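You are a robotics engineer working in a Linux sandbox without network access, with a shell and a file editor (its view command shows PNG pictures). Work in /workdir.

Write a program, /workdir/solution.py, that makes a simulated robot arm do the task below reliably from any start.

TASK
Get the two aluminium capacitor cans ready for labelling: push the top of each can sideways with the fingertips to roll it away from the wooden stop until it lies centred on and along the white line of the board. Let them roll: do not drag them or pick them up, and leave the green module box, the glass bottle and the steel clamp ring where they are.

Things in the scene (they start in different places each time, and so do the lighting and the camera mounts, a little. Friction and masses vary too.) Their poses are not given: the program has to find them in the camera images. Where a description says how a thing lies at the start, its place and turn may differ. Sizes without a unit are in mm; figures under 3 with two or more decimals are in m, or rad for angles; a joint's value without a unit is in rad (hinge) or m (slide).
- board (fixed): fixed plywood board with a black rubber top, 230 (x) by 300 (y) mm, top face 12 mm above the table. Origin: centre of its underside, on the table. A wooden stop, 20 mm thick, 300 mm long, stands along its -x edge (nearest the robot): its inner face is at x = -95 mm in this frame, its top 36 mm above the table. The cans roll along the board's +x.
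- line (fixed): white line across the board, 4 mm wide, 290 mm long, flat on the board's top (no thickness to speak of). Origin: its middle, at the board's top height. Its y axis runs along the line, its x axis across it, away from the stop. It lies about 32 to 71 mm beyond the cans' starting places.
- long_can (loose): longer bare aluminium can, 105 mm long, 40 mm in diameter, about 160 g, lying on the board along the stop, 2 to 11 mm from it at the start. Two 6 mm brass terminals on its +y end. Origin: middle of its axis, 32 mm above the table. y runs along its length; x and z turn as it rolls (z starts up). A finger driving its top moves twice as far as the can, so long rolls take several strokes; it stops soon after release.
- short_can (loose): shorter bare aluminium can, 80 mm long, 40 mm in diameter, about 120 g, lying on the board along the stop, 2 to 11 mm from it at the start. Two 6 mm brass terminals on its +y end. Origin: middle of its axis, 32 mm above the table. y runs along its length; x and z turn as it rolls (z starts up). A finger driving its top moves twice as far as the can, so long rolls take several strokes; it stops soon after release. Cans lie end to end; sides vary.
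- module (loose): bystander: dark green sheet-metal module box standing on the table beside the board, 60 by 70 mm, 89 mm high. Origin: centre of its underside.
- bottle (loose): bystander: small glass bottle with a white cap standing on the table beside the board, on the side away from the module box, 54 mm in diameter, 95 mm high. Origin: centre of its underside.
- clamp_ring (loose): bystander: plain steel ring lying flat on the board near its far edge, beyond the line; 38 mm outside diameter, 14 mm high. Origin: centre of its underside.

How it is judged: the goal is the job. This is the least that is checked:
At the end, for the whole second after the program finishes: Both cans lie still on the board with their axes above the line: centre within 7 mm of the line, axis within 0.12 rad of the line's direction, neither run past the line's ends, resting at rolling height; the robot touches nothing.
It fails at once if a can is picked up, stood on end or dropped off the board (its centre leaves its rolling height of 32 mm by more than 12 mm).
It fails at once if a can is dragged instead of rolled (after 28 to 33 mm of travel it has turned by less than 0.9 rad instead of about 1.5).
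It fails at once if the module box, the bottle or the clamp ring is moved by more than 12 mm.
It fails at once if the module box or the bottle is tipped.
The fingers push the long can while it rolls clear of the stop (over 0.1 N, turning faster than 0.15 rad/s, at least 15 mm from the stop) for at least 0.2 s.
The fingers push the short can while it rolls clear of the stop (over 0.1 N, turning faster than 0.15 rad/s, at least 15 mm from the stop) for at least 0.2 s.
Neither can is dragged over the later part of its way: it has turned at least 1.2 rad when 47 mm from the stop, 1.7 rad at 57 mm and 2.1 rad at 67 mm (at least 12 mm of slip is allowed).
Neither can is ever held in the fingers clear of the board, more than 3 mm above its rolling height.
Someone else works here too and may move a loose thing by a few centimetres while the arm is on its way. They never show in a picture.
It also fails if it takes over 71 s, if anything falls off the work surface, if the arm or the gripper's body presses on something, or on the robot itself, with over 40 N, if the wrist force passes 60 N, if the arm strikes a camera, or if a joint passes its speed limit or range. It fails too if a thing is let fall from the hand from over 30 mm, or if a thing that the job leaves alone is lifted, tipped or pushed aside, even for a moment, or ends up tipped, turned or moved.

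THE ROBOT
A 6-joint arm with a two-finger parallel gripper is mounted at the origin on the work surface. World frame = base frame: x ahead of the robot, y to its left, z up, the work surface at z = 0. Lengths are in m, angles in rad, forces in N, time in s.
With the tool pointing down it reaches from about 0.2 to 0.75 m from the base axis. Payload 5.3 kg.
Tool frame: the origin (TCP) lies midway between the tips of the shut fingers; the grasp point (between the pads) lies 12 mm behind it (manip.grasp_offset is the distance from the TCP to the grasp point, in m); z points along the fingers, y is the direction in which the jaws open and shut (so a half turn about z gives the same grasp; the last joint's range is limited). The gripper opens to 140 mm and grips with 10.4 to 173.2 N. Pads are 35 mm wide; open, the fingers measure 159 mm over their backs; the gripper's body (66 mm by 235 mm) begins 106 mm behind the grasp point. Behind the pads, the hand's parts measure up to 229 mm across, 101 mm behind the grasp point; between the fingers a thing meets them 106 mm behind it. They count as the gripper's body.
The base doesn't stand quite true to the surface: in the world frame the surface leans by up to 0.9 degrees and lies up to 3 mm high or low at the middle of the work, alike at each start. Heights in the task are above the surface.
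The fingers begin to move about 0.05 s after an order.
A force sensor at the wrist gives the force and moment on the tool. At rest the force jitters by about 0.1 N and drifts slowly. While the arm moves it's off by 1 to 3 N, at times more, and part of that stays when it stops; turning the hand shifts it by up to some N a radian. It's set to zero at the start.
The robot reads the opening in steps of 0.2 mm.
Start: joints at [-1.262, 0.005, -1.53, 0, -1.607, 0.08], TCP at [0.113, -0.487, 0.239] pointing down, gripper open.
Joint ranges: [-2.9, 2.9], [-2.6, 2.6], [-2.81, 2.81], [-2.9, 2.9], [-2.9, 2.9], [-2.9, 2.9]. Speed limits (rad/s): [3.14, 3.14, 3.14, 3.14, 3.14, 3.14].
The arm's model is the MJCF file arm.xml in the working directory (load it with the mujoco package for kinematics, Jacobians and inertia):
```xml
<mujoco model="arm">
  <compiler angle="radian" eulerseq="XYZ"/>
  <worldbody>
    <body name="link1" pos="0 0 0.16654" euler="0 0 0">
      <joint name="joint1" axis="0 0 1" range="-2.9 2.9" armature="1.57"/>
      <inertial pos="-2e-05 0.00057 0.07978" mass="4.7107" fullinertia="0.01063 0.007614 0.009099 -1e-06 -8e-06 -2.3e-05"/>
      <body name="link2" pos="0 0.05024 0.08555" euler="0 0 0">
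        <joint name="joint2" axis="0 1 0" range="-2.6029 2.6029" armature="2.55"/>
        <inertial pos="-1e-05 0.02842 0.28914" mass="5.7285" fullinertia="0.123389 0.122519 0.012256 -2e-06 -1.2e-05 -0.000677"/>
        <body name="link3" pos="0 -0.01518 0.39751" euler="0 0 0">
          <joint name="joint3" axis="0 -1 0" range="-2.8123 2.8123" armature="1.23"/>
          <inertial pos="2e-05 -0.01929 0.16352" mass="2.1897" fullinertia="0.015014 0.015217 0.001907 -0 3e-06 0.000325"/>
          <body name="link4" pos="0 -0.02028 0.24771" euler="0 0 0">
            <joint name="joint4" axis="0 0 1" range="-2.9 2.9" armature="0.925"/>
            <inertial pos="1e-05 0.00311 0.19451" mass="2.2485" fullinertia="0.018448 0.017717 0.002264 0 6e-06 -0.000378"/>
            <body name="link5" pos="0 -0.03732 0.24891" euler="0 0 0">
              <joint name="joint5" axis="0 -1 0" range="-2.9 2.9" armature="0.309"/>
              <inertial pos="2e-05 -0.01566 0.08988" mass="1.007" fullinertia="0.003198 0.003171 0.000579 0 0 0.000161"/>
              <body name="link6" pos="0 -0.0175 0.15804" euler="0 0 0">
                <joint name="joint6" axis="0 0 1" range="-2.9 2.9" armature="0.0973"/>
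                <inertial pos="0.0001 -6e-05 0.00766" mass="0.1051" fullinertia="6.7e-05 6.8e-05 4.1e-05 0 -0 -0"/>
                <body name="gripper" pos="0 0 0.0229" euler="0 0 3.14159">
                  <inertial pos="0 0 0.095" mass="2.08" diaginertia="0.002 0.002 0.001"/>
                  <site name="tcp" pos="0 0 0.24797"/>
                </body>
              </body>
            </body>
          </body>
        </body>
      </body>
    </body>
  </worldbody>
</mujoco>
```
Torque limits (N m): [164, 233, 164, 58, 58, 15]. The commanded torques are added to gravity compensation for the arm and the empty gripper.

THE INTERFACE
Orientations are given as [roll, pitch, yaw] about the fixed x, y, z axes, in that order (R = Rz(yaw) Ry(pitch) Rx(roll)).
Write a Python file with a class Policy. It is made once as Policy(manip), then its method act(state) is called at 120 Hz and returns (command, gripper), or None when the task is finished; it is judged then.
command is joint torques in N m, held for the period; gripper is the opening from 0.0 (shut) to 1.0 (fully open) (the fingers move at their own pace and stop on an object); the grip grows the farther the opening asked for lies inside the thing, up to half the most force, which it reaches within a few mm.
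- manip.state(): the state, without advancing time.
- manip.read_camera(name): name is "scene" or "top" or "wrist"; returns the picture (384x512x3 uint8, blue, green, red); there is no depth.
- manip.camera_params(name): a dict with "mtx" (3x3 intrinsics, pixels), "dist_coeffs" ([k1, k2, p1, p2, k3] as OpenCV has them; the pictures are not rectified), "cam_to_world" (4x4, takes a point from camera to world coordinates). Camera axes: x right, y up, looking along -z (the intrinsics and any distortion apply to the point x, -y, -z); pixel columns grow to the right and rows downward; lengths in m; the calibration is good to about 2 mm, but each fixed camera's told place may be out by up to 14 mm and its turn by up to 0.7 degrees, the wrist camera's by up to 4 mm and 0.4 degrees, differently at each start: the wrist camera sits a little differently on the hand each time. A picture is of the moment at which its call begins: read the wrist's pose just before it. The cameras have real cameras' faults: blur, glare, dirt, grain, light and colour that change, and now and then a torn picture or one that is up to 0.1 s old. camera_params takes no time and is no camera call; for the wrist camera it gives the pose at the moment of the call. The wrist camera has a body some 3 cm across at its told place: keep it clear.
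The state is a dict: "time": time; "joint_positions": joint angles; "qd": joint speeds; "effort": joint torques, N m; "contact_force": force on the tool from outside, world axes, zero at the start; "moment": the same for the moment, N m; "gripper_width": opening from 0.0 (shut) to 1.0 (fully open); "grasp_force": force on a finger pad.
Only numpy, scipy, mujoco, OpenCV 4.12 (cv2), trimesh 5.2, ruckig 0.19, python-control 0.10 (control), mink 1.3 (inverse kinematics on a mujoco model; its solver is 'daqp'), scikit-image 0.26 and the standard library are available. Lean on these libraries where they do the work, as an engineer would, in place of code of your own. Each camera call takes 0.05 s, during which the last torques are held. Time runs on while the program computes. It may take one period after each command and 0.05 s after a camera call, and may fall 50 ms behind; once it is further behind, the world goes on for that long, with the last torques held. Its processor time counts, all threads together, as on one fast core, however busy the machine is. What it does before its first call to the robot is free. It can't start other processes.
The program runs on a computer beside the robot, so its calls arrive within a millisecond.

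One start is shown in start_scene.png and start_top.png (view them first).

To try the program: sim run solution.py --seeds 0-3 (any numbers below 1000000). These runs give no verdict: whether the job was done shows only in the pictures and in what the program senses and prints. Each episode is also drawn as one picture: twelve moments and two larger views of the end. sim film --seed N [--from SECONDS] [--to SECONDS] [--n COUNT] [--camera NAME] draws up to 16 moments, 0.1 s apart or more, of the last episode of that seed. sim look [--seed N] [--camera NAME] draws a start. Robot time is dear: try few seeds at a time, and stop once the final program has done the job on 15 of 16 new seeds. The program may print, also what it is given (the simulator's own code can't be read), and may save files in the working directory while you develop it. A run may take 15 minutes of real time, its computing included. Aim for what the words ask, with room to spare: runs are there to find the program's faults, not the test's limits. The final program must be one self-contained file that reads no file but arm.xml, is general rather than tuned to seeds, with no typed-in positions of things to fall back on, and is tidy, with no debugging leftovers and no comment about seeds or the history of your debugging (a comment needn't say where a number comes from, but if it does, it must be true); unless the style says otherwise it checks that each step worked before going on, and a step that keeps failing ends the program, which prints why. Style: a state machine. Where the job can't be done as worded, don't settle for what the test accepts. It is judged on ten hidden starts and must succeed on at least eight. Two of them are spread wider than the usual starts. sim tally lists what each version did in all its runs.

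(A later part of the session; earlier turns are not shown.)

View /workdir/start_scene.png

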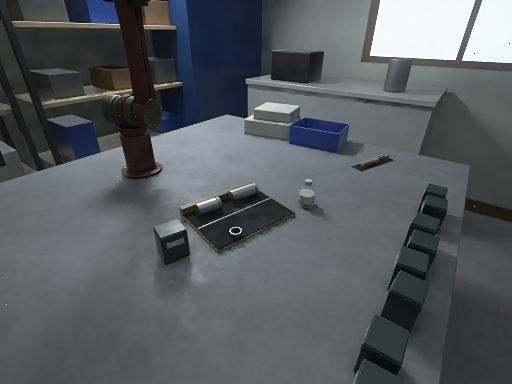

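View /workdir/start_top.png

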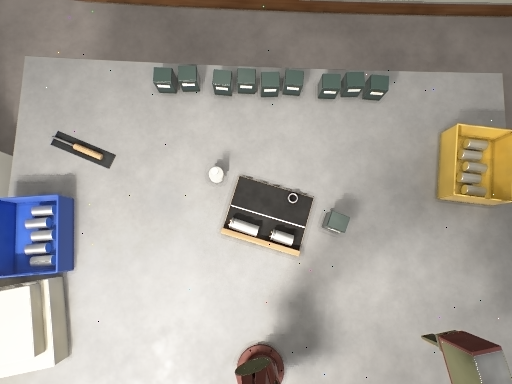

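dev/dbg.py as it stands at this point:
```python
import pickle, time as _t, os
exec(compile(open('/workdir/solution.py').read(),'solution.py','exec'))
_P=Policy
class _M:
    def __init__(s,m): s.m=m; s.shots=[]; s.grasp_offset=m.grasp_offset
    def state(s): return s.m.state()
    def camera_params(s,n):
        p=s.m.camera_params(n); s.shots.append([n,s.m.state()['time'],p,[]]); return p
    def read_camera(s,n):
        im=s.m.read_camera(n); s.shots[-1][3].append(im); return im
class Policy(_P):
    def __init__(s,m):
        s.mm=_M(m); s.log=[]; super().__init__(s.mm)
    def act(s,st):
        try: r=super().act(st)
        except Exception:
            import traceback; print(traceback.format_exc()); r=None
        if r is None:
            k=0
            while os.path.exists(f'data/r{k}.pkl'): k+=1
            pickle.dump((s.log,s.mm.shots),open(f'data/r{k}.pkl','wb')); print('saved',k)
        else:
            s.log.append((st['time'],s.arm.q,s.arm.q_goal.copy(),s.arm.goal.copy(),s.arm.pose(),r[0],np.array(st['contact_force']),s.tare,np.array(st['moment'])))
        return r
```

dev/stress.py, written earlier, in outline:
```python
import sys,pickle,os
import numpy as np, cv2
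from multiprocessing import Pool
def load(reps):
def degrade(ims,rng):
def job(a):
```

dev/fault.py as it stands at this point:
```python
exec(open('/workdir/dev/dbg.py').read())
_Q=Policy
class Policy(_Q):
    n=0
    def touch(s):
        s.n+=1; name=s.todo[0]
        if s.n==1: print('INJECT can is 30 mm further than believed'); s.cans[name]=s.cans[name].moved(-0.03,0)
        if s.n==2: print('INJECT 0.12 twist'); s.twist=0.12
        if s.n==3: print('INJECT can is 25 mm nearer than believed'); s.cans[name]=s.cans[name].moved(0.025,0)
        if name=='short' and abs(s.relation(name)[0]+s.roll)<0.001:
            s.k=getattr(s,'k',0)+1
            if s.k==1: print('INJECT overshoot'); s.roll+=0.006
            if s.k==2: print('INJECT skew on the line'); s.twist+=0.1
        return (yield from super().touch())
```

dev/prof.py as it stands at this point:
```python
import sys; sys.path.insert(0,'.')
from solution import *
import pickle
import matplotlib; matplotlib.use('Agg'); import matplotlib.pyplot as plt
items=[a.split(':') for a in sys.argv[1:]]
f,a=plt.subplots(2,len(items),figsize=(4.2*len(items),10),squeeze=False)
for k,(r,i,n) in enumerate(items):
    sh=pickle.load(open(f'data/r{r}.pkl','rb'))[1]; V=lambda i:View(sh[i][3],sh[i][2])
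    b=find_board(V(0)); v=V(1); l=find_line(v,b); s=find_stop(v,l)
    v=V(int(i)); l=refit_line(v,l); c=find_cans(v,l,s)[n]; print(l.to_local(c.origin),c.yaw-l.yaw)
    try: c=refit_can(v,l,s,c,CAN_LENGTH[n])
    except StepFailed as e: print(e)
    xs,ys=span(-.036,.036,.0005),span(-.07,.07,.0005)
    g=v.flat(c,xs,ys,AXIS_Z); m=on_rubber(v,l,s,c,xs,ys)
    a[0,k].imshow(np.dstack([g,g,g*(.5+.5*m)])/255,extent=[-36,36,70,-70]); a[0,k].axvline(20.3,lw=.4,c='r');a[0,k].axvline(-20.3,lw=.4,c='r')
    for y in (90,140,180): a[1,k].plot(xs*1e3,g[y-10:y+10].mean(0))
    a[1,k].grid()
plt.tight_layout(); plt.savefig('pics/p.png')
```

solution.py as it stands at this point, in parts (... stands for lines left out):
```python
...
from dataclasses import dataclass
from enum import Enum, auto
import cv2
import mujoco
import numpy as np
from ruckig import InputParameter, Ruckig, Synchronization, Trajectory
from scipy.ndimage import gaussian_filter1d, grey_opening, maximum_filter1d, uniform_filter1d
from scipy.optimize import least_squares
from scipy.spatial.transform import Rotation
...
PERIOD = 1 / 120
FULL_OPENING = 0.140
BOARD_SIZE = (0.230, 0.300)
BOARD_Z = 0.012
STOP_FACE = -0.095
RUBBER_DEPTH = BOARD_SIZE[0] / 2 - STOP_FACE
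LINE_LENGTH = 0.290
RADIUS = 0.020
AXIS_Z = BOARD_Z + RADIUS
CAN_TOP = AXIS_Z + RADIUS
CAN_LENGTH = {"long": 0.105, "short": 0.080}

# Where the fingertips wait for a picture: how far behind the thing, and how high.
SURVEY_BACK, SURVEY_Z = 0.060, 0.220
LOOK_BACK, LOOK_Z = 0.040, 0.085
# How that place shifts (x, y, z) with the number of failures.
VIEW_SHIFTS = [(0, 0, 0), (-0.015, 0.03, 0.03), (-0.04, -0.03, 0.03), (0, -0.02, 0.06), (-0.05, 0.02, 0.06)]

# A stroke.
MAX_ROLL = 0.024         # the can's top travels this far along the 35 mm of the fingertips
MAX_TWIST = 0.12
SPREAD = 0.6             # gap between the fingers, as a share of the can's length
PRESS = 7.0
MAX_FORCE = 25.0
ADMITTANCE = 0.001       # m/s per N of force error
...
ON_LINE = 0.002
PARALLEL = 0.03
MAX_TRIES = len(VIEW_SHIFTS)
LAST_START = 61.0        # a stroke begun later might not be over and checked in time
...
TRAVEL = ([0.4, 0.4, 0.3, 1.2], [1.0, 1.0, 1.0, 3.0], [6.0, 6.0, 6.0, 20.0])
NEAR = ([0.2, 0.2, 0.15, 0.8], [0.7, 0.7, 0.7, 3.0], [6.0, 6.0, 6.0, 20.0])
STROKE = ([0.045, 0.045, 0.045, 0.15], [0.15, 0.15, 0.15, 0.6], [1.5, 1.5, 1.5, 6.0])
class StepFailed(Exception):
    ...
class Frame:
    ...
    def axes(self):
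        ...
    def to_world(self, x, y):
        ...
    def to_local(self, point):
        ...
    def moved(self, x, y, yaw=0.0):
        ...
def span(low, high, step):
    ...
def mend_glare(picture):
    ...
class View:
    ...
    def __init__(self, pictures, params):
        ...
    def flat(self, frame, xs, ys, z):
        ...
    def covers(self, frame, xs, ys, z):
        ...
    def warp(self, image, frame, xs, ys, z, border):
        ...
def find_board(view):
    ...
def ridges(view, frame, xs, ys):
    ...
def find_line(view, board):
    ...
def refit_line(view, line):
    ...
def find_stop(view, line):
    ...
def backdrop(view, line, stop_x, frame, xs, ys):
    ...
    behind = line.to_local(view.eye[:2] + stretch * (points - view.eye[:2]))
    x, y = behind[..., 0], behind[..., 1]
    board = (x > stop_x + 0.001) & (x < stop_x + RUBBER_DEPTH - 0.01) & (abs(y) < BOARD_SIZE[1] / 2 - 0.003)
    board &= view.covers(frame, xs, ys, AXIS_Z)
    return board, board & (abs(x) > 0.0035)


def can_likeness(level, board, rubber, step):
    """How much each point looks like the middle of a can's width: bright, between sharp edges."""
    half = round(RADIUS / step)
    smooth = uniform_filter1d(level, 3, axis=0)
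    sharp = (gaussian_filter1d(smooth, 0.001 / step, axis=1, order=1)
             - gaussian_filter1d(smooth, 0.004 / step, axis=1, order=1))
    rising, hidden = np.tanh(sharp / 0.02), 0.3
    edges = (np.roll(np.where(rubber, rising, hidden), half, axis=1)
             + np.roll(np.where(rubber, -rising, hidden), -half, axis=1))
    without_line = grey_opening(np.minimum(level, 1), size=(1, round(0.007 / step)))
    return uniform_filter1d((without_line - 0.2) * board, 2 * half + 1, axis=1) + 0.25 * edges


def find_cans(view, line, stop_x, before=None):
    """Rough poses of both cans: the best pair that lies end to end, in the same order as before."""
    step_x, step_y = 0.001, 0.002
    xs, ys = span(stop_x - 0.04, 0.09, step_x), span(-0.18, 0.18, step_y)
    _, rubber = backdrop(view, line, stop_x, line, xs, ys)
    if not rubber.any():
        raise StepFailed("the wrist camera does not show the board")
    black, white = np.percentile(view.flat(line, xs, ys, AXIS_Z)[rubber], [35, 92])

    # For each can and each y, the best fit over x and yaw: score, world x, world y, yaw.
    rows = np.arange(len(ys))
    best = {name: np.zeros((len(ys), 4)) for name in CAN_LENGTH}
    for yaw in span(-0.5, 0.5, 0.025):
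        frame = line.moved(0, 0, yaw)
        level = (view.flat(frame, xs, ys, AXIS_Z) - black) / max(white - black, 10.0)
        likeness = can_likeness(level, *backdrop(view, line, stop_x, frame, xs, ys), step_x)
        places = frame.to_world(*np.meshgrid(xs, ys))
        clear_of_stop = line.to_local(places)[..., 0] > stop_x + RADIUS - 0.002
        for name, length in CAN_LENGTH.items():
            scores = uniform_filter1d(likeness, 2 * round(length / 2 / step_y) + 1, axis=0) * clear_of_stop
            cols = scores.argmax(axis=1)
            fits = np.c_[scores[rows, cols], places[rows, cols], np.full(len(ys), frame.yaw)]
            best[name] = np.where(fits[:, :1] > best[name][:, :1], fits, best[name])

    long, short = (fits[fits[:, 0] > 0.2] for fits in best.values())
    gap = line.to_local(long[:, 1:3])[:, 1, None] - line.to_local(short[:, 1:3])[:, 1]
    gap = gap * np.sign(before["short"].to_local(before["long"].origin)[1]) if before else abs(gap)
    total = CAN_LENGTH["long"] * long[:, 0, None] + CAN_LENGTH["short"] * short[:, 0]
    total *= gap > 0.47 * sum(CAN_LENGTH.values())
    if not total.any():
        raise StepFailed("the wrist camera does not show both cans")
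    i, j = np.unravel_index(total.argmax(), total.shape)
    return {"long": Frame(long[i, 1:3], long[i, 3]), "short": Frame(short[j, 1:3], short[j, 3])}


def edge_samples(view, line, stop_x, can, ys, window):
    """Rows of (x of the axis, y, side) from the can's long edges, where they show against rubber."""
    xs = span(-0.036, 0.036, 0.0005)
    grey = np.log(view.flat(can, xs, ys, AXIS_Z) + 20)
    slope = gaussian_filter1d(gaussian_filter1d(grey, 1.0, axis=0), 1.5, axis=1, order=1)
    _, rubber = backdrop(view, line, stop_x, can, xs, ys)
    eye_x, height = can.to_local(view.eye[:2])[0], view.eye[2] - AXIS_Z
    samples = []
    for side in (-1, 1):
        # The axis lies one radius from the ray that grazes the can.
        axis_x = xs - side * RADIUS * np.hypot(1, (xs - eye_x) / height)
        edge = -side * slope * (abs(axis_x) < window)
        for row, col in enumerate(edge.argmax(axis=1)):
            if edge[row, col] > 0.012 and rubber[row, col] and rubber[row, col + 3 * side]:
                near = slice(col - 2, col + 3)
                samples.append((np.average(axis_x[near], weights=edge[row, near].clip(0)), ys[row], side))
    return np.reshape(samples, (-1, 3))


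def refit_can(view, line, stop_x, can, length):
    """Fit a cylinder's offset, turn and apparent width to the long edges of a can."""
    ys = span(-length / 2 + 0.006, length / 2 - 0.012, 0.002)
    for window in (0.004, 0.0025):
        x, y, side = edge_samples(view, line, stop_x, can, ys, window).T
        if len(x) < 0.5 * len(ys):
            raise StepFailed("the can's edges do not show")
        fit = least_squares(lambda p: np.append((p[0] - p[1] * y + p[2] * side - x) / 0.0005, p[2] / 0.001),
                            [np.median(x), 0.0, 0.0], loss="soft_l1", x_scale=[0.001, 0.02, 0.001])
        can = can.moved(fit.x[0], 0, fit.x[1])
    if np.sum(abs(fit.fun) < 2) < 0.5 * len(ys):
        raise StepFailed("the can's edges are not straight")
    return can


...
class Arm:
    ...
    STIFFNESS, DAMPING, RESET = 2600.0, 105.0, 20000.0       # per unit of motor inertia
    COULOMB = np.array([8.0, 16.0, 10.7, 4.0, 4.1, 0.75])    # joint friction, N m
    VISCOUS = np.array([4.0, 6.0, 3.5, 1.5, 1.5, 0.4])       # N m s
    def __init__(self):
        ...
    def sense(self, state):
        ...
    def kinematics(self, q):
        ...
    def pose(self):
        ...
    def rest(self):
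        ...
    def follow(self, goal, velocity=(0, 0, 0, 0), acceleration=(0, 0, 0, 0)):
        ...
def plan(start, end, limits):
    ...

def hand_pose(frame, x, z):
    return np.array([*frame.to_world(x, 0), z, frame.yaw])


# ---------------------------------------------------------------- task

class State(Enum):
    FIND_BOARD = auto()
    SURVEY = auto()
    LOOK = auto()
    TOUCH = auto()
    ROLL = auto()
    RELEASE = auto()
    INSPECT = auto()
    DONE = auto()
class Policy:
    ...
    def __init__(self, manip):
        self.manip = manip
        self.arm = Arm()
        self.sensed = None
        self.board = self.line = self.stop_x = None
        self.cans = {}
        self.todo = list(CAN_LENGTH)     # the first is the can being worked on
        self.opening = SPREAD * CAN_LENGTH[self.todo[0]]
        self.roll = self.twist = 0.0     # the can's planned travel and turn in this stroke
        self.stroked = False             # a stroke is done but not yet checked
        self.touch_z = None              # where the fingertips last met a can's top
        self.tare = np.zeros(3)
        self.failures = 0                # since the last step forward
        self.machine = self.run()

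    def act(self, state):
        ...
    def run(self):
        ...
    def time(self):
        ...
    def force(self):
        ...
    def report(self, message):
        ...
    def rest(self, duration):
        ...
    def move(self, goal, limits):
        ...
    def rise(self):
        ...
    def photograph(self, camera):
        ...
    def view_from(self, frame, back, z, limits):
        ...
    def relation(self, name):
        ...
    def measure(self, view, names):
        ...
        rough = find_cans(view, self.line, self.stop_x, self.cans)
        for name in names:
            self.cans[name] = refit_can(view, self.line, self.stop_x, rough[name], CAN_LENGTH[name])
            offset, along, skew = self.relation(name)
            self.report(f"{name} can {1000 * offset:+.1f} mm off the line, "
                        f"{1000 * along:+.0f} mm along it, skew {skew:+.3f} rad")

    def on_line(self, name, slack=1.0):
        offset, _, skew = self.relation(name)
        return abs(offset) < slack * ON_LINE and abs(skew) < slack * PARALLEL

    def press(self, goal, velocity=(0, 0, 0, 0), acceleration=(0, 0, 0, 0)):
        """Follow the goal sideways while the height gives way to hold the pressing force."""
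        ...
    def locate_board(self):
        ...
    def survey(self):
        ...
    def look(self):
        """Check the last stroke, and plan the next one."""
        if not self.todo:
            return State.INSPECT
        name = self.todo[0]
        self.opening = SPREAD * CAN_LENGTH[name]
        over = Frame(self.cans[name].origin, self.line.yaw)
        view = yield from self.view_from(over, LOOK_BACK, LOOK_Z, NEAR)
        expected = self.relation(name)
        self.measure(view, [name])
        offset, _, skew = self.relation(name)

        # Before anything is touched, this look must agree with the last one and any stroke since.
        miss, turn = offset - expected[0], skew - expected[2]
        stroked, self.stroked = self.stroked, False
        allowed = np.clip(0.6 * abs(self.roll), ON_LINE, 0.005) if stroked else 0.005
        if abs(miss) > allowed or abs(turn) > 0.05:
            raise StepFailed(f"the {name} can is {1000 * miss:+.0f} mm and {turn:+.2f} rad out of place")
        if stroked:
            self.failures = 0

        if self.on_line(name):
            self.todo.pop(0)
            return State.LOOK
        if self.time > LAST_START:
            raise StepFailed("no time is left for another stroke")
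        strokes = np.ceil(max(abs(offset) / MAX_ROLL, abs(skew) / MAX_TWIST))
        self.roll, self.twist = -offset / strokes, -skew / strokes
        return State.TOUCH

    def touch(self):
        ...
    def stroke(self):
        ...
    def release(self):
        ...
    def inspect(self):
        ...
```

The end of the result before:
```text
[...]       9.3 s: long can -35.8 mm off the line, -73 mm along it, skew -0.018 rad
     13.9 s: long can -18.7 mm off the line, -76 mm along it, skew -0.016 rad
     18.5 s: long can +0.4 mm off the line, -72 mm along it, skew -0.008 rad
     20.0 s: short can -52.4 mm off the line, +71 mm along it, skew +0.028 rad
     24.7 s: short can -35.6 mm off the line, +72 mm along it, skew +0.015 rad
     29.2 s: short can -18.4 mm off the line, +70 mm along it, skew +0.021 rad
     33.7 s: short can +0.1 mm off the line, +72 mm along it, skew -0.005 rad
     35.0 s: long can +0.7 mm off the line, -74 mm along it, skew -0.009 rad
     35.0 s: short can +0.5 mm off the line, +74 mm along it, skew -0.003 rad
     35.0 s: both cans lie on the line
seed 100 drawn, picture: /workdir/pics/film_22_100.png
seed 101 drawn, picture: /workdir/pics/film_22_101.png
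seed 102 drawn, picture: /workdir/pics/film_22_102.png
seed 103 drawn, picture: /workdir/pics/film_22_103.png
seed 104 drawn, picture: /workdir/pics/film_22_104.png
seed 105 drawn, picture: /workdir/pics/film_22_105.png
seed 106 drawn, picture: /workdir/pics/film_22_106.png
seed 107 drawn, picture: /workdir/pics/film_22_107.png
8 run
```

```bash
cd /workdir; sim run dev/dbg.py --seeds 102 | tail -22; sim run dev/dbg.py --seeds 105 | tail -22; python -c "
import pickle,cv2,numpy as np
a=pickle.load(open('data/r13.pkl','rb'))[1]; b=pickle.load(open('data/r14.pkl','rb'))[1]
ims=[s[3][0][40:280,100:460] for s in (a[1:]*2)[:10]+(b[1:]*2)[:10]]
cv2.imwrite('pics/m.png',np.vstack([np.hstack(ims[i:i+5]) for i in (0,5,10,15)]))"
```

View /workdir/pics/m.png

```text
  peaks (forces smoothed over 0.04 s; joint_speed as a share of its limit): {'wrist_N': 9.34, 'joint_speed': 0.41}
  printed:
      2.3 s: long can -54.2 mm off the line, +68 mm along it, skew +0.031 rad
      2.3 s: short can -56.3 mm off the line, -73 mm along it, skew +0.022 rad
      4.0 s: long can -54.7 mm off the line, +66 mm along it, skew -0.008 rad
      9.1 s: long can -36.8 mm off the line, +68 mm along it, skew -0.007 rad
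     13.7 s: long can -13.0 mm off the line, +62 mm along it, skew -0.023 rad
     13.7 s: LOOK failed: the long can is +5 mm and -0.02 rad out of place
     14.8 s: long can -13.9 mm off the line, +56 mm along it, skew -0.029 rad
     19.8 s: long can -5.4 mm off the line, +68 mm along it, skew +0.036 rad
     19.8 s: LOOK failed: the long can is -5 mm and +0.04 rad out of place
     21.0 s: long can +1.8 mm off the line, +64 mm along it, skew -0.027 rad
     21.0 s: LOOK failed: the long can is +7 mm and -0.06 rad out of place
     22.1 s: long can -5.6 mm off the line, +70 mm along it, skew +0.023 rad
     22.1 s: LOOK failed: the long can is -7 mm and +0.05 rad out of place
     23.3 s: long can -5.3 mm off the line, +68 mm along it, skew +0.025 rad
     28.3 s: long can -14.1 mm off the line, +66 mm along it, skew -0.012 rad
     28.3 s: LOOK failed: the long can is -14 mm and -0.01 rad out of place
     28.6 s: giving up: the long can is -14 mm and -0.01 rad out of place
    saved 13
seed 102 drawn, picture: /workdir/pics/film_23_102.png
1 run
seed 105: ran (35.68 s, 1.15 s of it while the program computed)
  peaks (forces smoothed over 0.04 s; joint_speed as a share of its limit): {'wrist_N': 10.85, 'joint_speed': 0.42}
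  printed:
      2.6 s: long can -47.3 mm off the line, +69 mm along it, skew +0.014 rad
      2.6 s: short can -49.3 mm off the line, -76 mm along it, skew -0.006 rad
      4.3 s: long can -47.4 mm off the line, +66 mm along it, skew +0.014 rad
      9.7 s: long can -23.9 mm off the line, +64 mm along it, skew +0.009 rad
     14.6 s: long can +0.0 mm off the line, +70 mm along it, skew +0.003 rad
     16.1 s: short can -49.6 mm off the line, -71 mm along it, skew -0.001 rad
     20.6 s: short can -33.2 mm off the line, -70 mm along it, skew -0.001 rad
     25.0 s: short can -29.2 mm off the line, -74 mm along it, skew -0.037 rad
     25.0 s: LOOK failed: the short can is -13 mm and -0.04 rad out of place
     26.1 s: short can -17.1 mm off the line, -74 mm along it, skew -0.000 rad
     26.1 s: LOOK failed: the short can is +12 mm and +0.04 rad out of place
     27.3 s: short can -16.9 mm off the line, -70 mm along it, skew +0.000 rad
     32.8 s: short can -0.3 mm off the line, -70 mm along it, skew +0.000 rad
     34.1 s: long can +0.2 mm off the line, +70 mm along it, skew -0.001 rad
     34.1 s: short can -0.2 mm off the line, -74 mm along it, skew -0.002 rad
     34.1 s: both cans lie on the line
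    saved 14
seed 105 drawn, picture: /workdir/pics/film_24_105.png
1 run
```

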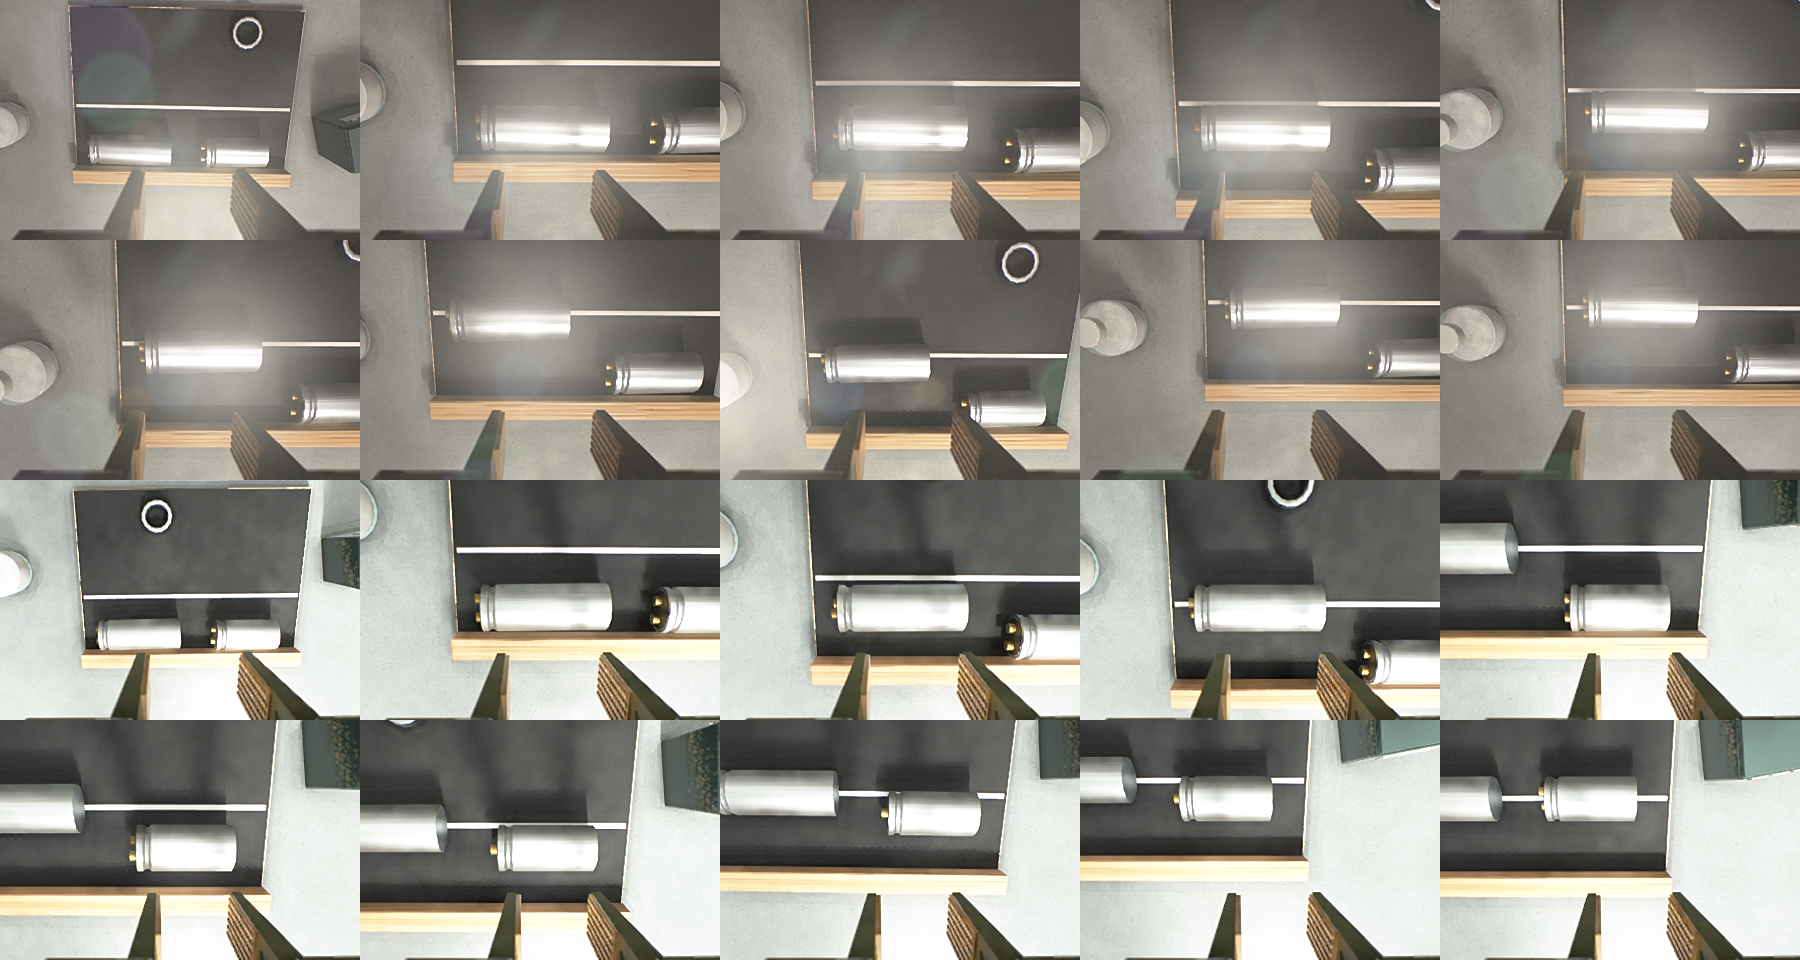

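```bash
cd /workdir; cat > dev/prof.py <<'EOF'
import sys; sys.path.insert(0,'.')
from solution import *
import pickle
import matplotlib; matplotlib.use('Agg'); import matplotlib.pyplot as plt
items=[a.split(':') for a in sys.argv[1:]]
f,a=plt.subplots(3,len(items),figsize=(3.6*len(items),12),squeeze=False)
for k,(r,i,n) in enumerate(items):
    sh=pickle.load(open(f'data/r{r}.pkl','rb'))[1]; V=lambda i:View(sh[i][3],sh[i][2])
    b=find_board(V(0)); v=V(1); l=find_line(v,b); s=find_stop(v,l); c0=find_cans(v,l,s)
    v=V(int(i)); l=refit_line(v,l); y=l.to_local(c0[n].origin)[1]; c=l.moved(0,y)
    xs,ys=span(-.06,.04,.0005),span(-.075,.075,.0005)
    g=v.flat(c,xs,ys,AXIS_Z)
    a[0,k].imshow(g,cmap='gray',extent=[-60,40,75,-75]); 
    a[1,k].imshow(gaussian_filter1d(gaussian_filter1d(g,3,axis=0),1.5,axis=1,order=1),cmap='RdBu',vmin=-3,vmax=3,extent=[-60,40,75,-75])
    for y in (100,150,190): a[2,k].plot(xs*1e3,g[y-15:y+15].mean(0))
    a[2,k].grid()
plt.tight_layout(); plt.savefig('pics/p.png')
EOF
python dev/prof.py 13:4:long 13:5:long 13:6:long 13:7:long 13:10:long 14:7:short
```

View /workdir/pics/p.png

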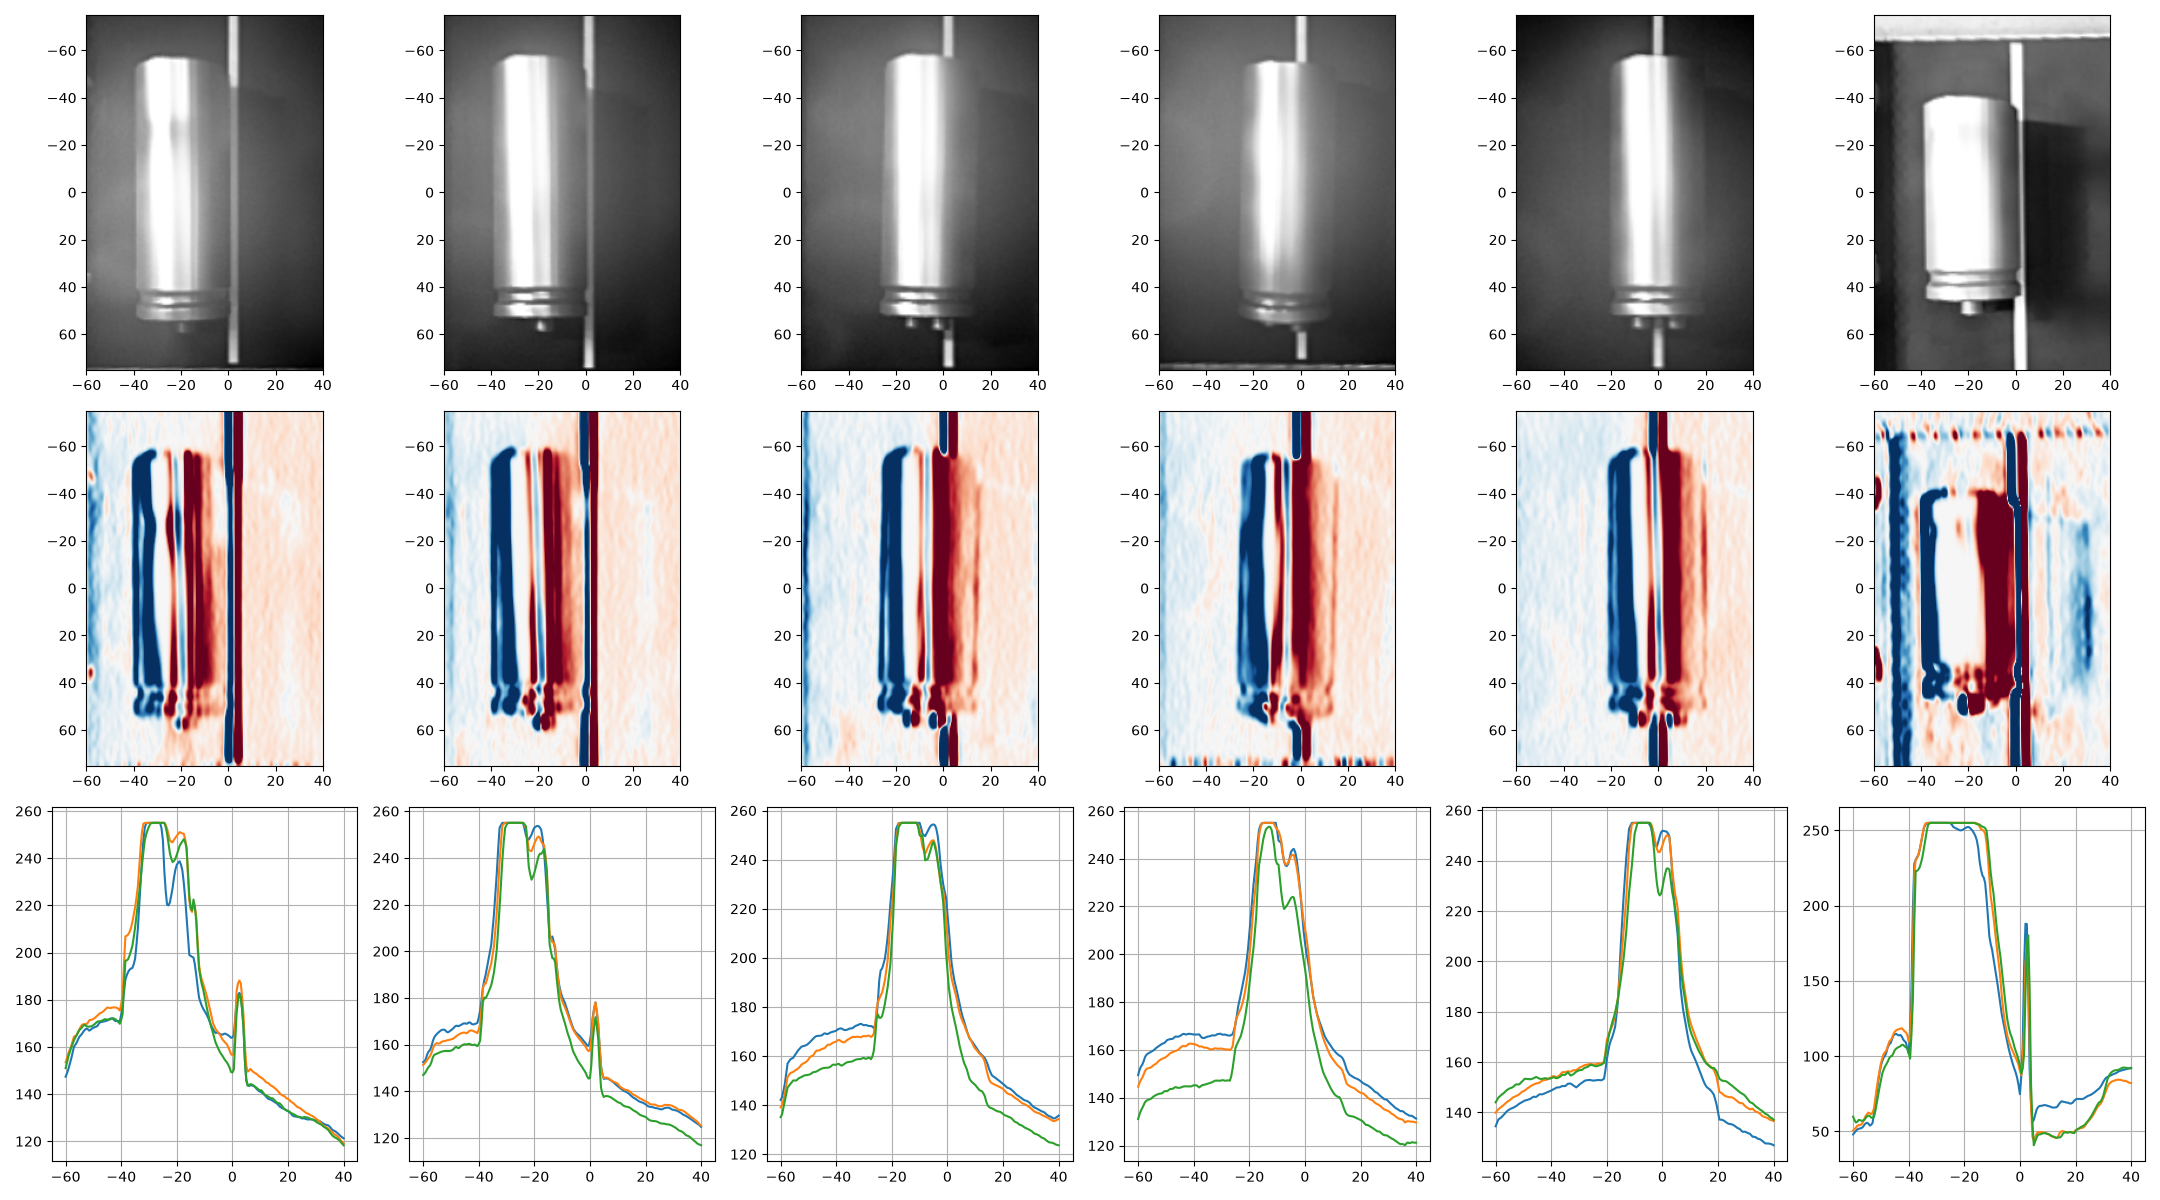

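```bash
cd /workdir; cp solution.py dev/old.py; cat > dev/mkset.py <<'EOF'
import sys; sys.path.insert(0,'dev')
import pickle,numpy as np, old as B
D=[]
fix={(13,4):(-18.5,-.004),(13,5):(-18.5,-.004),(13,6):(-4.9,.01),(13,7):(-4.9,.01),(13,8):(-4.9,.01),(13,9):(-4.9,.01),(13,10):(0.3,0),(14,7):(-16.9,0)}
for r in (0,2,3,4,5,6,7,8,9,10,11,12,13,14):
    sh=pickle.load(open(f'data/r{r}.pkl','rb'))[1]
    b=B.find_board(B.View(sh[0][3],sh[0][2])); v=B.View(sh[1][3],sh[1][2]); l=B.find_line(v,b); s=B.find_stop(v,l); cs=B.find_cans(v,l,s)
    T=lambda f:(f.origin,f.yaw)
    for i in range(1,len(sh)):
        v=B.View(sh[i][3],sh[i][2]); l=B.refit_line(v,l); c=B.find_cans(v,l,s,cs)
        names=list(c) if v.eye[2]>.39 else [min(c,key=lambda n:abs(c[n].to_local(v.eye[:2])[1]))]
        for n in names:
            t=l.moved(fix[r,i][0]/1e3,.068,fix[r,i][1]) if (r,i) in fix and r==13 else l.moved(-.0169,-.072,0) if (r,i) in fix else B.refit_can(v,l,s,c[n],B.CAN_LENGTH[n])
            if (r,i,n)==(13,1,'long'): t=l.moved(-.0546,.068,-.007)
            cs[n]=t
        for n in names: D.append(dict(r=r,i=i,n=n,ims=sh[i][3],par=sh[i][2],line=T(l),stop=s,cans={k:T(f) for k,f in cs.items()}))
pickle.dump(D,open('data/set.pkl','wb')); print(len(D))
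EOF
python dev/mkset.py
python - <<'EOF'
s=open('solution.py').read()
def rep(a,b):
    global s
    assert a in s,a
    s=s.replace(a,b)
a=s.index("def can_likeness("); b=s.index("def find_cans(")
s=s[:a]+'''def outline(grey, rubber, step, side):
    """Strength, in grey levels per mm, of a can's outline on one side (-1: low x, +1: high x).

    The shading on a can may be steeper than its outline; only at the outline does the
    picture brighten inwards with level rubber just outside.
    """
    inward = -side * gaussian_filter1d(grey, 0.0007 / step, axis=1, order=1) * 0.001 / step
    outside = np.roll(inward * rubber, -side * round(0.0035 / step), axis=1)
    return inward - 1.5 * np.maximum(uniform_filter1d(outside, round(0.003 / step), axis=1), 0)


def can_likeness(grey, black, white, board, rubber, step):
    """How much each point looks like the middle of a can's width: bright, between two outlines."""
    half, hidden = round(RADIUS / step), 0.3
    smooth = uniform_filter1d(grey, 7, axis=0)
    edges = sum(np.roll(np.where(rubber, np.tanh(outline(smooth, rubber, step, side) / 3), hidden),
                        -side * half, axis=1) for side in (-1, 1))
    level = np.minimum((grey - black) / max(white - black, 10.0), 1)
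    without_line = grey_opening(level, size=(1, round(0.007 / step)))
    return uniform_filter1d((without_line - 0.2) * board, 2 * half + 1, axis=1) + 0.25 * edges


'''+s[b:]
rep('''        level = (view.flat(frame, xs, ys, AXIS_Z) - black) / max(white - black, 10.0)
        likeness = can_likeness(level, *backdrop(view, line, stop_x, frame, xs, ys), step_x)
''','''        masks = backdrop(view, line, stop_x, frame, xs, ys)
        likeness = can_likeness(view.flat(frame, xs, ys, AXIS_Z), black, white, *masks, step_x)
''')
rep('''            cols = scores.argmax(axis=1)
''','''            if before:
                aside = before[name].to_local(places)[..., 0] / 0.003
                turned = (frame.yaw - before[name].yaw) / 0.05
                scores += PRIOR * np.exp(-(aside ** 2 + turned ** 2) / 2)
            cols = scores.argmax(axis=1)
''')
rep("# A stroke.","PRIOR = 0.0\n# A stroke.")
rep('''    xs = span(-0.036, 0.036, 0.0005)
    grey = np.log(view.flat(can, xs, ys, AXIS_Z) + 20)
    slope = gaussian_filter1d(gaussian_filter1d(grey, 1.0, axis=0), 1.5, axis=1, order=1)
''','''    step = 0.0005
    xs = span(-0.036, 0.036, step)
    grey = gaussian_filter1d(view.flat(can, xs, ys, AXIS_Z), 1.5, axis=0)
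''')
rep("edge = -side * slope * (abs","edge = outline(grey, rubber, step, side) * (abs")
rep("edge[row, col] > 0.012","edge[row, col] > 1.0")
rep("(0.004, 0.0025)","(0.003, 0.002)")
open('solution.py','w').write(s)
EOF
cat > dev/ev.py <<'EOF'
import sys; sys.path.insert(0,'dev')
from stress import degrade
import pickle,numpy as np,types,cv2
from multiprocessing import Pool
D=pickle.load(open('data/set.pkl','rb')); _c={}
def load(f,reps):
    k=(f,str(reps))
    if k not in _c:
        src=open(f).read().replace("span(-0.5, 0.5, 0.025)","span(-0.2, 0.2, 0.025)")
        for a,b in reps:
            assert a in src,a; src=src.replace(a,b)
        m=types.ModuleType('m'); sys.modules['m']=m; exec(src,m.__dict__); _c[k]=m
    return _c[k]
def job(a):
    k,f,reps,mode=a; S=load(f,reps); d=D[k]; rng=np.random.default_rng(k); out=[]; n=d['n']
    l=S.Frame(*d['line']); cs={q:S.Frame(*t) for q,t in d['cans'].items()}; t=cs[n]
    for j in range(3):
        v=S.View(degrade(d['ims'],rng) if j else d['ims'],d['par'])
        u=rng.uniform(6,25)*rng.choice([-1,1]); e=rng.normal(0,1),rng.normal(0,.01)
        pr=dict(cs); pr[n]=t.moved(u/1e3,0) if mode=='wrong' else t.moved(e[0]/1e3,0,e[1])
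        try:
            c=S.refit_can(v,l,d['stop'],S.find_cans(v,l,d['stop'],pr)[n],S.CAN_LENGTH[n]); p=t.to_local(c.origin)
            out.append((d['r'],d['i'],j,p[0]*1e3,c.yaw-t.yaw,p[1]*1e3))
        except S.StepFailed: out.append((d['r'],d['i'],j,np.nan,np.nan,np.nan))
    return out
def test(name,f,reps=(),mode='good'):
    with Pool(4) as p: A=np.array(sum(p.map(job,[(k,f,reps,mode) for k in range(len(D))]),[]))
    for lab,m in (('clean',A[:,2]==0),('degr ',A[:,2]>0)):
        E=abs(A[m,3:]); bad=~((E[:,0]<2.5)&(E[:,1]<.035))
        print(f'{name:14s}',lab,len(E),'fail',np.isnan(E[:,0]).sum(),'>2.5',(E[:,0]>2.5).sum(),'>5',(E[:,0]>5).sum(),'yaw',(E[:,1]>.035).sum(),'p95',np.nanpercentile(E,95,axis=0).round(3),' '.join(f'{a[0]:.0f}:{a[1]:.0f}({a[3]:.0f},{a[4]:.2f})' for a in A[m][bad][:12]),flush=True)
if __name__=='__main__':
    test('old','dev/old.py'); test('new','solution.py')
    test('new prior','solution.py',[("PRIOR = 0.0","PRIOR = 0.12")]); test('wrong prior','solution.py',[("PRIOR = 0.0","PRIOR = 0.12")],'wrong')
EOF
time python dev/ev.py
```

```text
153
old            clean 153 fail 0 >2.5 5 >5 4 yaw 3 p95 [0.432 0.013 0.048] 13:1(0,0.04) 13:4(5,-0.02) 13:5(5,-0.03) 13:7(7,-0.04) 13:10(-14,-0.01) 14:7(-12,-0.04)
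old            degr  306 fail 6 >2.5 11 >5 10 yaw 2 p95 [0.723 0.015 4.084] 0:4(-21,0.02) 0:4(-19,0.03) 3:5(nan,nan) 4:1(1,-0.04) 13:1(nan,nan) 13:1(nan,nan) 13:4(-18,0.03) 13:4(5,-0.03) 13:5(-13,0.00) 13:5(nan,nan) 13:6(nan,nan) 13:6(nan,nan)
new            clean 153 fail 0 >2.5 1 >5 1 yaw 0 p95 [0.705 0.01  4.   ] 6:8(-6,-0.01)
new            degr  306 fail 2 >2.5 2 >5 2 yaw 1 p95 [0.78  0.012 5.995] 0:4(-23,0.02) 3:5(nan,nan) 12:5(-32,-0.06) 13:5(nan,nan)
new prior      clean 153 fail 0 >2.5 0 >5 0 yaw 0 p95 [0.583 0.007 3.379] 
new prior      degr  306 fail 3 >2.5 0 >5 0 yaw 0 p95 [0.745 0.011 5.338] 0:4(nan,nan) 3:5(nan,nan) 13:5(nan,nan)
wrong prior    clean 153 fail 0 >2.5 1 >5 1 yaw 0 p95 [0.705 0.01  4.   ] 6:8(-6,-0.01)
wrong prior    degr  306 fail 2 >2.5 3 >5 3 yaw 2 p95 [0.792 0.012 5.995] 0:4(-23,0.02) 3:5(nan,nan) 6:8(-6,-0.04) 12:5(-32,-0.06) 13:5(nan,nan)

real	3m8.674s
user	11m12.711s
sys	0m33.753s
```

```bash
cd /workdir; python dev/prof.py 6:8:short 0:4:long 3:5:long 12:5:long; python - <<'EOF'
import sys; sys.path.insert(0,'dev')
from ev import *
test('edge .35','solution.py',[("0.25 * edges","0.35 * edges")])
test('hidden .5','solution.py',[("step), 0.3","step), 0.5")])
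test('tanh 5','solution.py',[("side) / 3)","side) / 5)")])
EOF
```

View /workdir/pics/p.png

```text
edge .35       clean 153 fail 0 >2.5 1 >5 1 yaw 0 p95 [0.8   0.01  2.905] 6:8(-6,-0.01)
edge .35       degr  306 fail 2 >2.5 2 >5 2 yaw 1 p95 [0.792 0.012 5.9  ] 0:4(-20,0.02) 3:5(nan,nan) 12:5(-32,-0.06) 13:5(nan,nan)
hidden .5      clean 153 fail 0 >2.5 0 >5 0 yaw 0 p95 [0.534 0.007 4.   ] 
hidden .5      degr  306 fail 2 >2.5 2 >5 2 yaw 1 p95 [0.761 0.011 5.999] 0:4(-23,0.02) 3:5(nan,nan) 12:5(-32,-0.06) 13:5(nan,nan)
tanh 5         clean 153 fail 0 >2.5 0 >5 0 yaw 0 p95 [0.506 0.007 2.902] 
tanh 5         degr  306 fail 2 >2.5 2 >5 2 yaw 1 p95 [0.761 0.011 5.995] 0:4(-23,0.02) 3:5(nan,nan) 12:5(-32,-0.06) 13:5(nan,nan)
```

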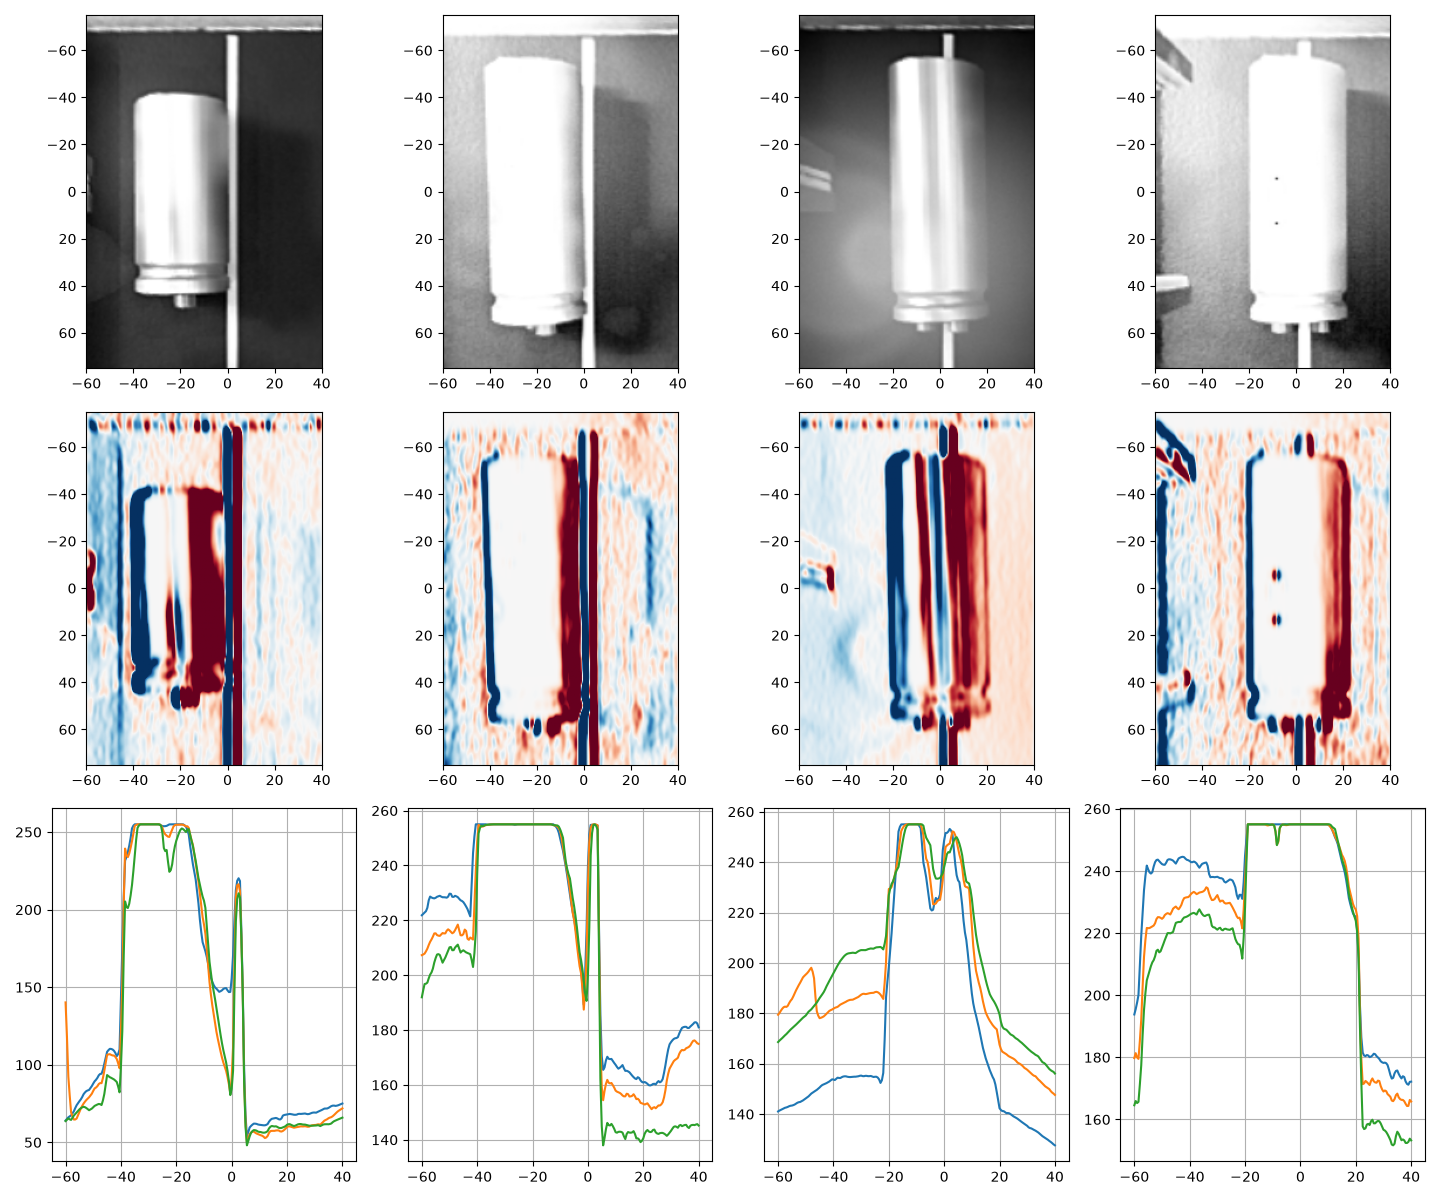

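```bash
cd /workdir; python - <<'EOF'
s=open('solution.py').read()
def rep(a,b):
    global s
    assert a in s,a
    s=s.replace(a,b)
rep("PRIOR = 0.0\n","")
rep("step), 0.3","step), 0.45"); rep("side) / 3)","side) / 4)")
rep("scores += PRIOR * np.exp","scores += 0.12 * np.exp")
rep('''def find_cans(view, line, stop_x, before=None):
    """Rough poses of both cans: the best pair that lies end to end, in the same order as before."""''','''def find_cans(view, line, stop_x, before=None):
    """Rough poses of both cans: the best pair that lies end to end.

    Poses known from before fix the cans' order along the line and decide near ties.
    """''')
rep('''        self.stroked = False             # a stroke is done but not yet checked
''','''        self.stroked = False             # a stroke is done but not yet checked
        self.surprise = None             # an unexpected reading that waits for a second one
''')
a=s.index("        expected = self.relation(name)\n"); b=s.index("        if self.on_line(name):")
s=s[:a]+'''        self.check_can(view, name)
'''+s[b:]
rep('''        strokes = np.ceil(''','''        offset, _, skew = self.relation(name)
        strokes = np.ceil(''')
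rep('''    def on_line(self''','''    def check_can(self, view, name):
        """Measure a can.  If it is not where it should be, believe that only when a second view agrees."""
        belief, expected = self.cans[name], self.relation(name)
        self.measure(view, [name])
        seen = self.relation(name)
        allowed = np.clip(0.6 * abs(self.roll), ON_LINE, 0.004) if self.stroked else 0.004
        if agree(seen, expected, allowed):
            if self.stroked:
                self.failures = 0
        elif self.surprise is None or not agree(seen, self.surprise, 0.003):
            self.cans[name], self.surprise = belief, seen
            miss, _, turn = seen - expected
            raise StepFailed(f"the {name} can is {1000 * miss:+.0f} mm and {turn:+.2f} rad out of place")
        self.stroked, self.surprise = False, None

    def on_line(self''')
rep('''class State(Enum):''','''def agree(first, second, allowed):
    """Whether two readings of a can (offset, place along the line, skew) say the same."""
    return abs(first[0] - second[0]) < allowed and abs(first[2] - second[2]) < 0.05


class State(Enum):''')
open('solution.py','w').write(s)
EOF
python - <<'EOF'
import sys; sys.path.insert(0,'dev')
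from ev import *
test('final','solution.py'); test('wrong prior','solution.py',(),'wrong')
EOF
awk 'length>110{print FILENAME": "FNR}' solution.py; sim run solution.py --seeds 102; sim run dev/fault.py --seeds 105
```

```text
final          clean 153 fail 0 >2.5 0 >5 0 yaw 0 p95 [0.534 0.007 3.375] 
final          degr  306 fail 3 >2.5 0 >5 0 yaw 0 p95 [0.737 0.01  4.82 ] 0:4(nan,nan) 3:5(nan,nan) 13:5(nan,nan)
wrong prior    clean 153 fail 0 >2.5 0 >5 0 yaw 0 p95 [0.534 0.007 2.927] 
wrong prior    degr  306 fail 3 >2.5 2 >5 2 yaw 1 p95 [0.781 0.01  5.361] 0:4(nan,nan) 3:5(nan,nan) 12:5(-32,-0.06) 13:5(nan,nan) 13:6(-17,-0.03)
seed 102: ran (36.56 s, 1.24 s of it while the program computed)
  peaks (forces smoothed over 0.04 s; joint_speed as a share of its limit): {'wrist_N': 8.94, 'joint_speed': 0.41}
  printed:
      2.3 s: long can -54.6 mm off the line, +68 mm along it, skew +0.003 rad
      2.3 s: short can -55.4 mm off the line, -74 mm along it, skew +0.019 rad
      4.0 s: long can -54.6 mm off the line, +70 mm along it, skew -0.012 rad
      9.1 s: long can -36.8 mm off the line, +66 mm along it, skew -0.006 rad
     13.7 s: long can -18.5 mm off the line, +64 mm along it, skew -0.003 rad
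     18.3 s: long can -0.5 mm off the line, +68 mm along it, skew -0.004 rad
     19.7 s: short can -55.5 mm off the line, -71 mm along it, skew +0.028 rad
     24.4 s: short can -37.6 mm off the line, -69 mm along it, skew +0.020 rad
     29.0 s: short can -18.8 mm off the line, -70 mm along it, skew +0.020 rad
     33.6 s: short can -0.5 mm off the line, -68 mm along it, skew -0.010 rad
     35.0 s: long can -0.4 mm off the line, +68 mm along it, skew -0.005 rad
     35.0 s: short can -0.6 mm off the line, -72 mm along it, skew -0.007 rad
     35.0 s: both cans lie on the line
seed 102 drawn, picture: /workdir/pics/film_25_102.png
1 run
seed 105: ran (59.0 s, 2.26 s of it while the program computed)
  peaks (forces smoothed over 0.04 s; joint_speed as a share of its limit): {'wrist_N': 10.86, 'joint_speed': 0.42}
  printed:
      2.6 s: long can -47.4 mm off the line, +68 mm along it, skew +0.013 rad
      2.6 s: short can -49.5 mm off the line, -76 mm along it, skew -0.007 rad
      4.3 s: long can -47.4 mm off the line, +64 mm along it, skew +0.014 rad
    INJECT can is 30 mm further than believed
      7.5 s: TOUCH failed: there is no can under the fingertips
      9.0 s: long can -47.6 mm off the line, +67 mm along it, skew +0.016 rad
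      9.0 s: LOOK failed: the long can is +30 mm and +0.00 rad out of place
     10.3 s: long can -47.7 mm off the line, +69 mm along it, skew +0.015 rad
    INJECT 0.12 twist
     16.2 s: long can -24.8 mm off the line, +73 mm along it, skew +0.135 rad
    INJECT can is 25 mm nearer than believed
     19.2 s: ROLL failed: the fingertips are no longer on top of the can
     20.8 s: long can -14.2 mm off the line, +69 mm along it, skew +0.123 rad
     20.8 s: LOOK failed: the long can is -14 mm and -0.01 rad out of place
     22.1 s: long can -14.4 mm off the line, +71 mm along it, skew +0.124 rad
     27.2 s: long can -7.5 mm off the line, +74 mm along it, skew +0.066 rad
     31.6 s: long can +0.2 mm off the line, +74 mm along it, skew +0.003 rad
     33.2 s: short can -49.5 mm off the line, -70 mm along it, skew +0.001 rad
     37.8 s: short can -33.2 mm off the line, -72 mm along it, skew -0.002 rad
     42.3 s: short can -17.7 mm off the line, -72 mm along it, skew -0.012 rad
    INJECT overshoot
     47.2 s: short can +6.9 mm off the line, -72 mm along it, skew +0.010 rad
    INJECT skew on the line
     51.5 s: short can -0.7 mm off the line, -70 mm along it, skew +0.100 rad
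     56.0 s: short can +0.0 mm off the line, -72 mm along it, skew +0.001 rad
     57.3 s: long can +0.5 mm off the line, +74 mm along it, skew +0.000 rad
     57.3 s: short can +0.2 mm off the line, -76 mm along it, skew -0.007 rad
     57.3 s: both cans lie on the line
    saved 15
seed 105 drawn, picture: /workdir/pics/film_26_105.png
1 run
```

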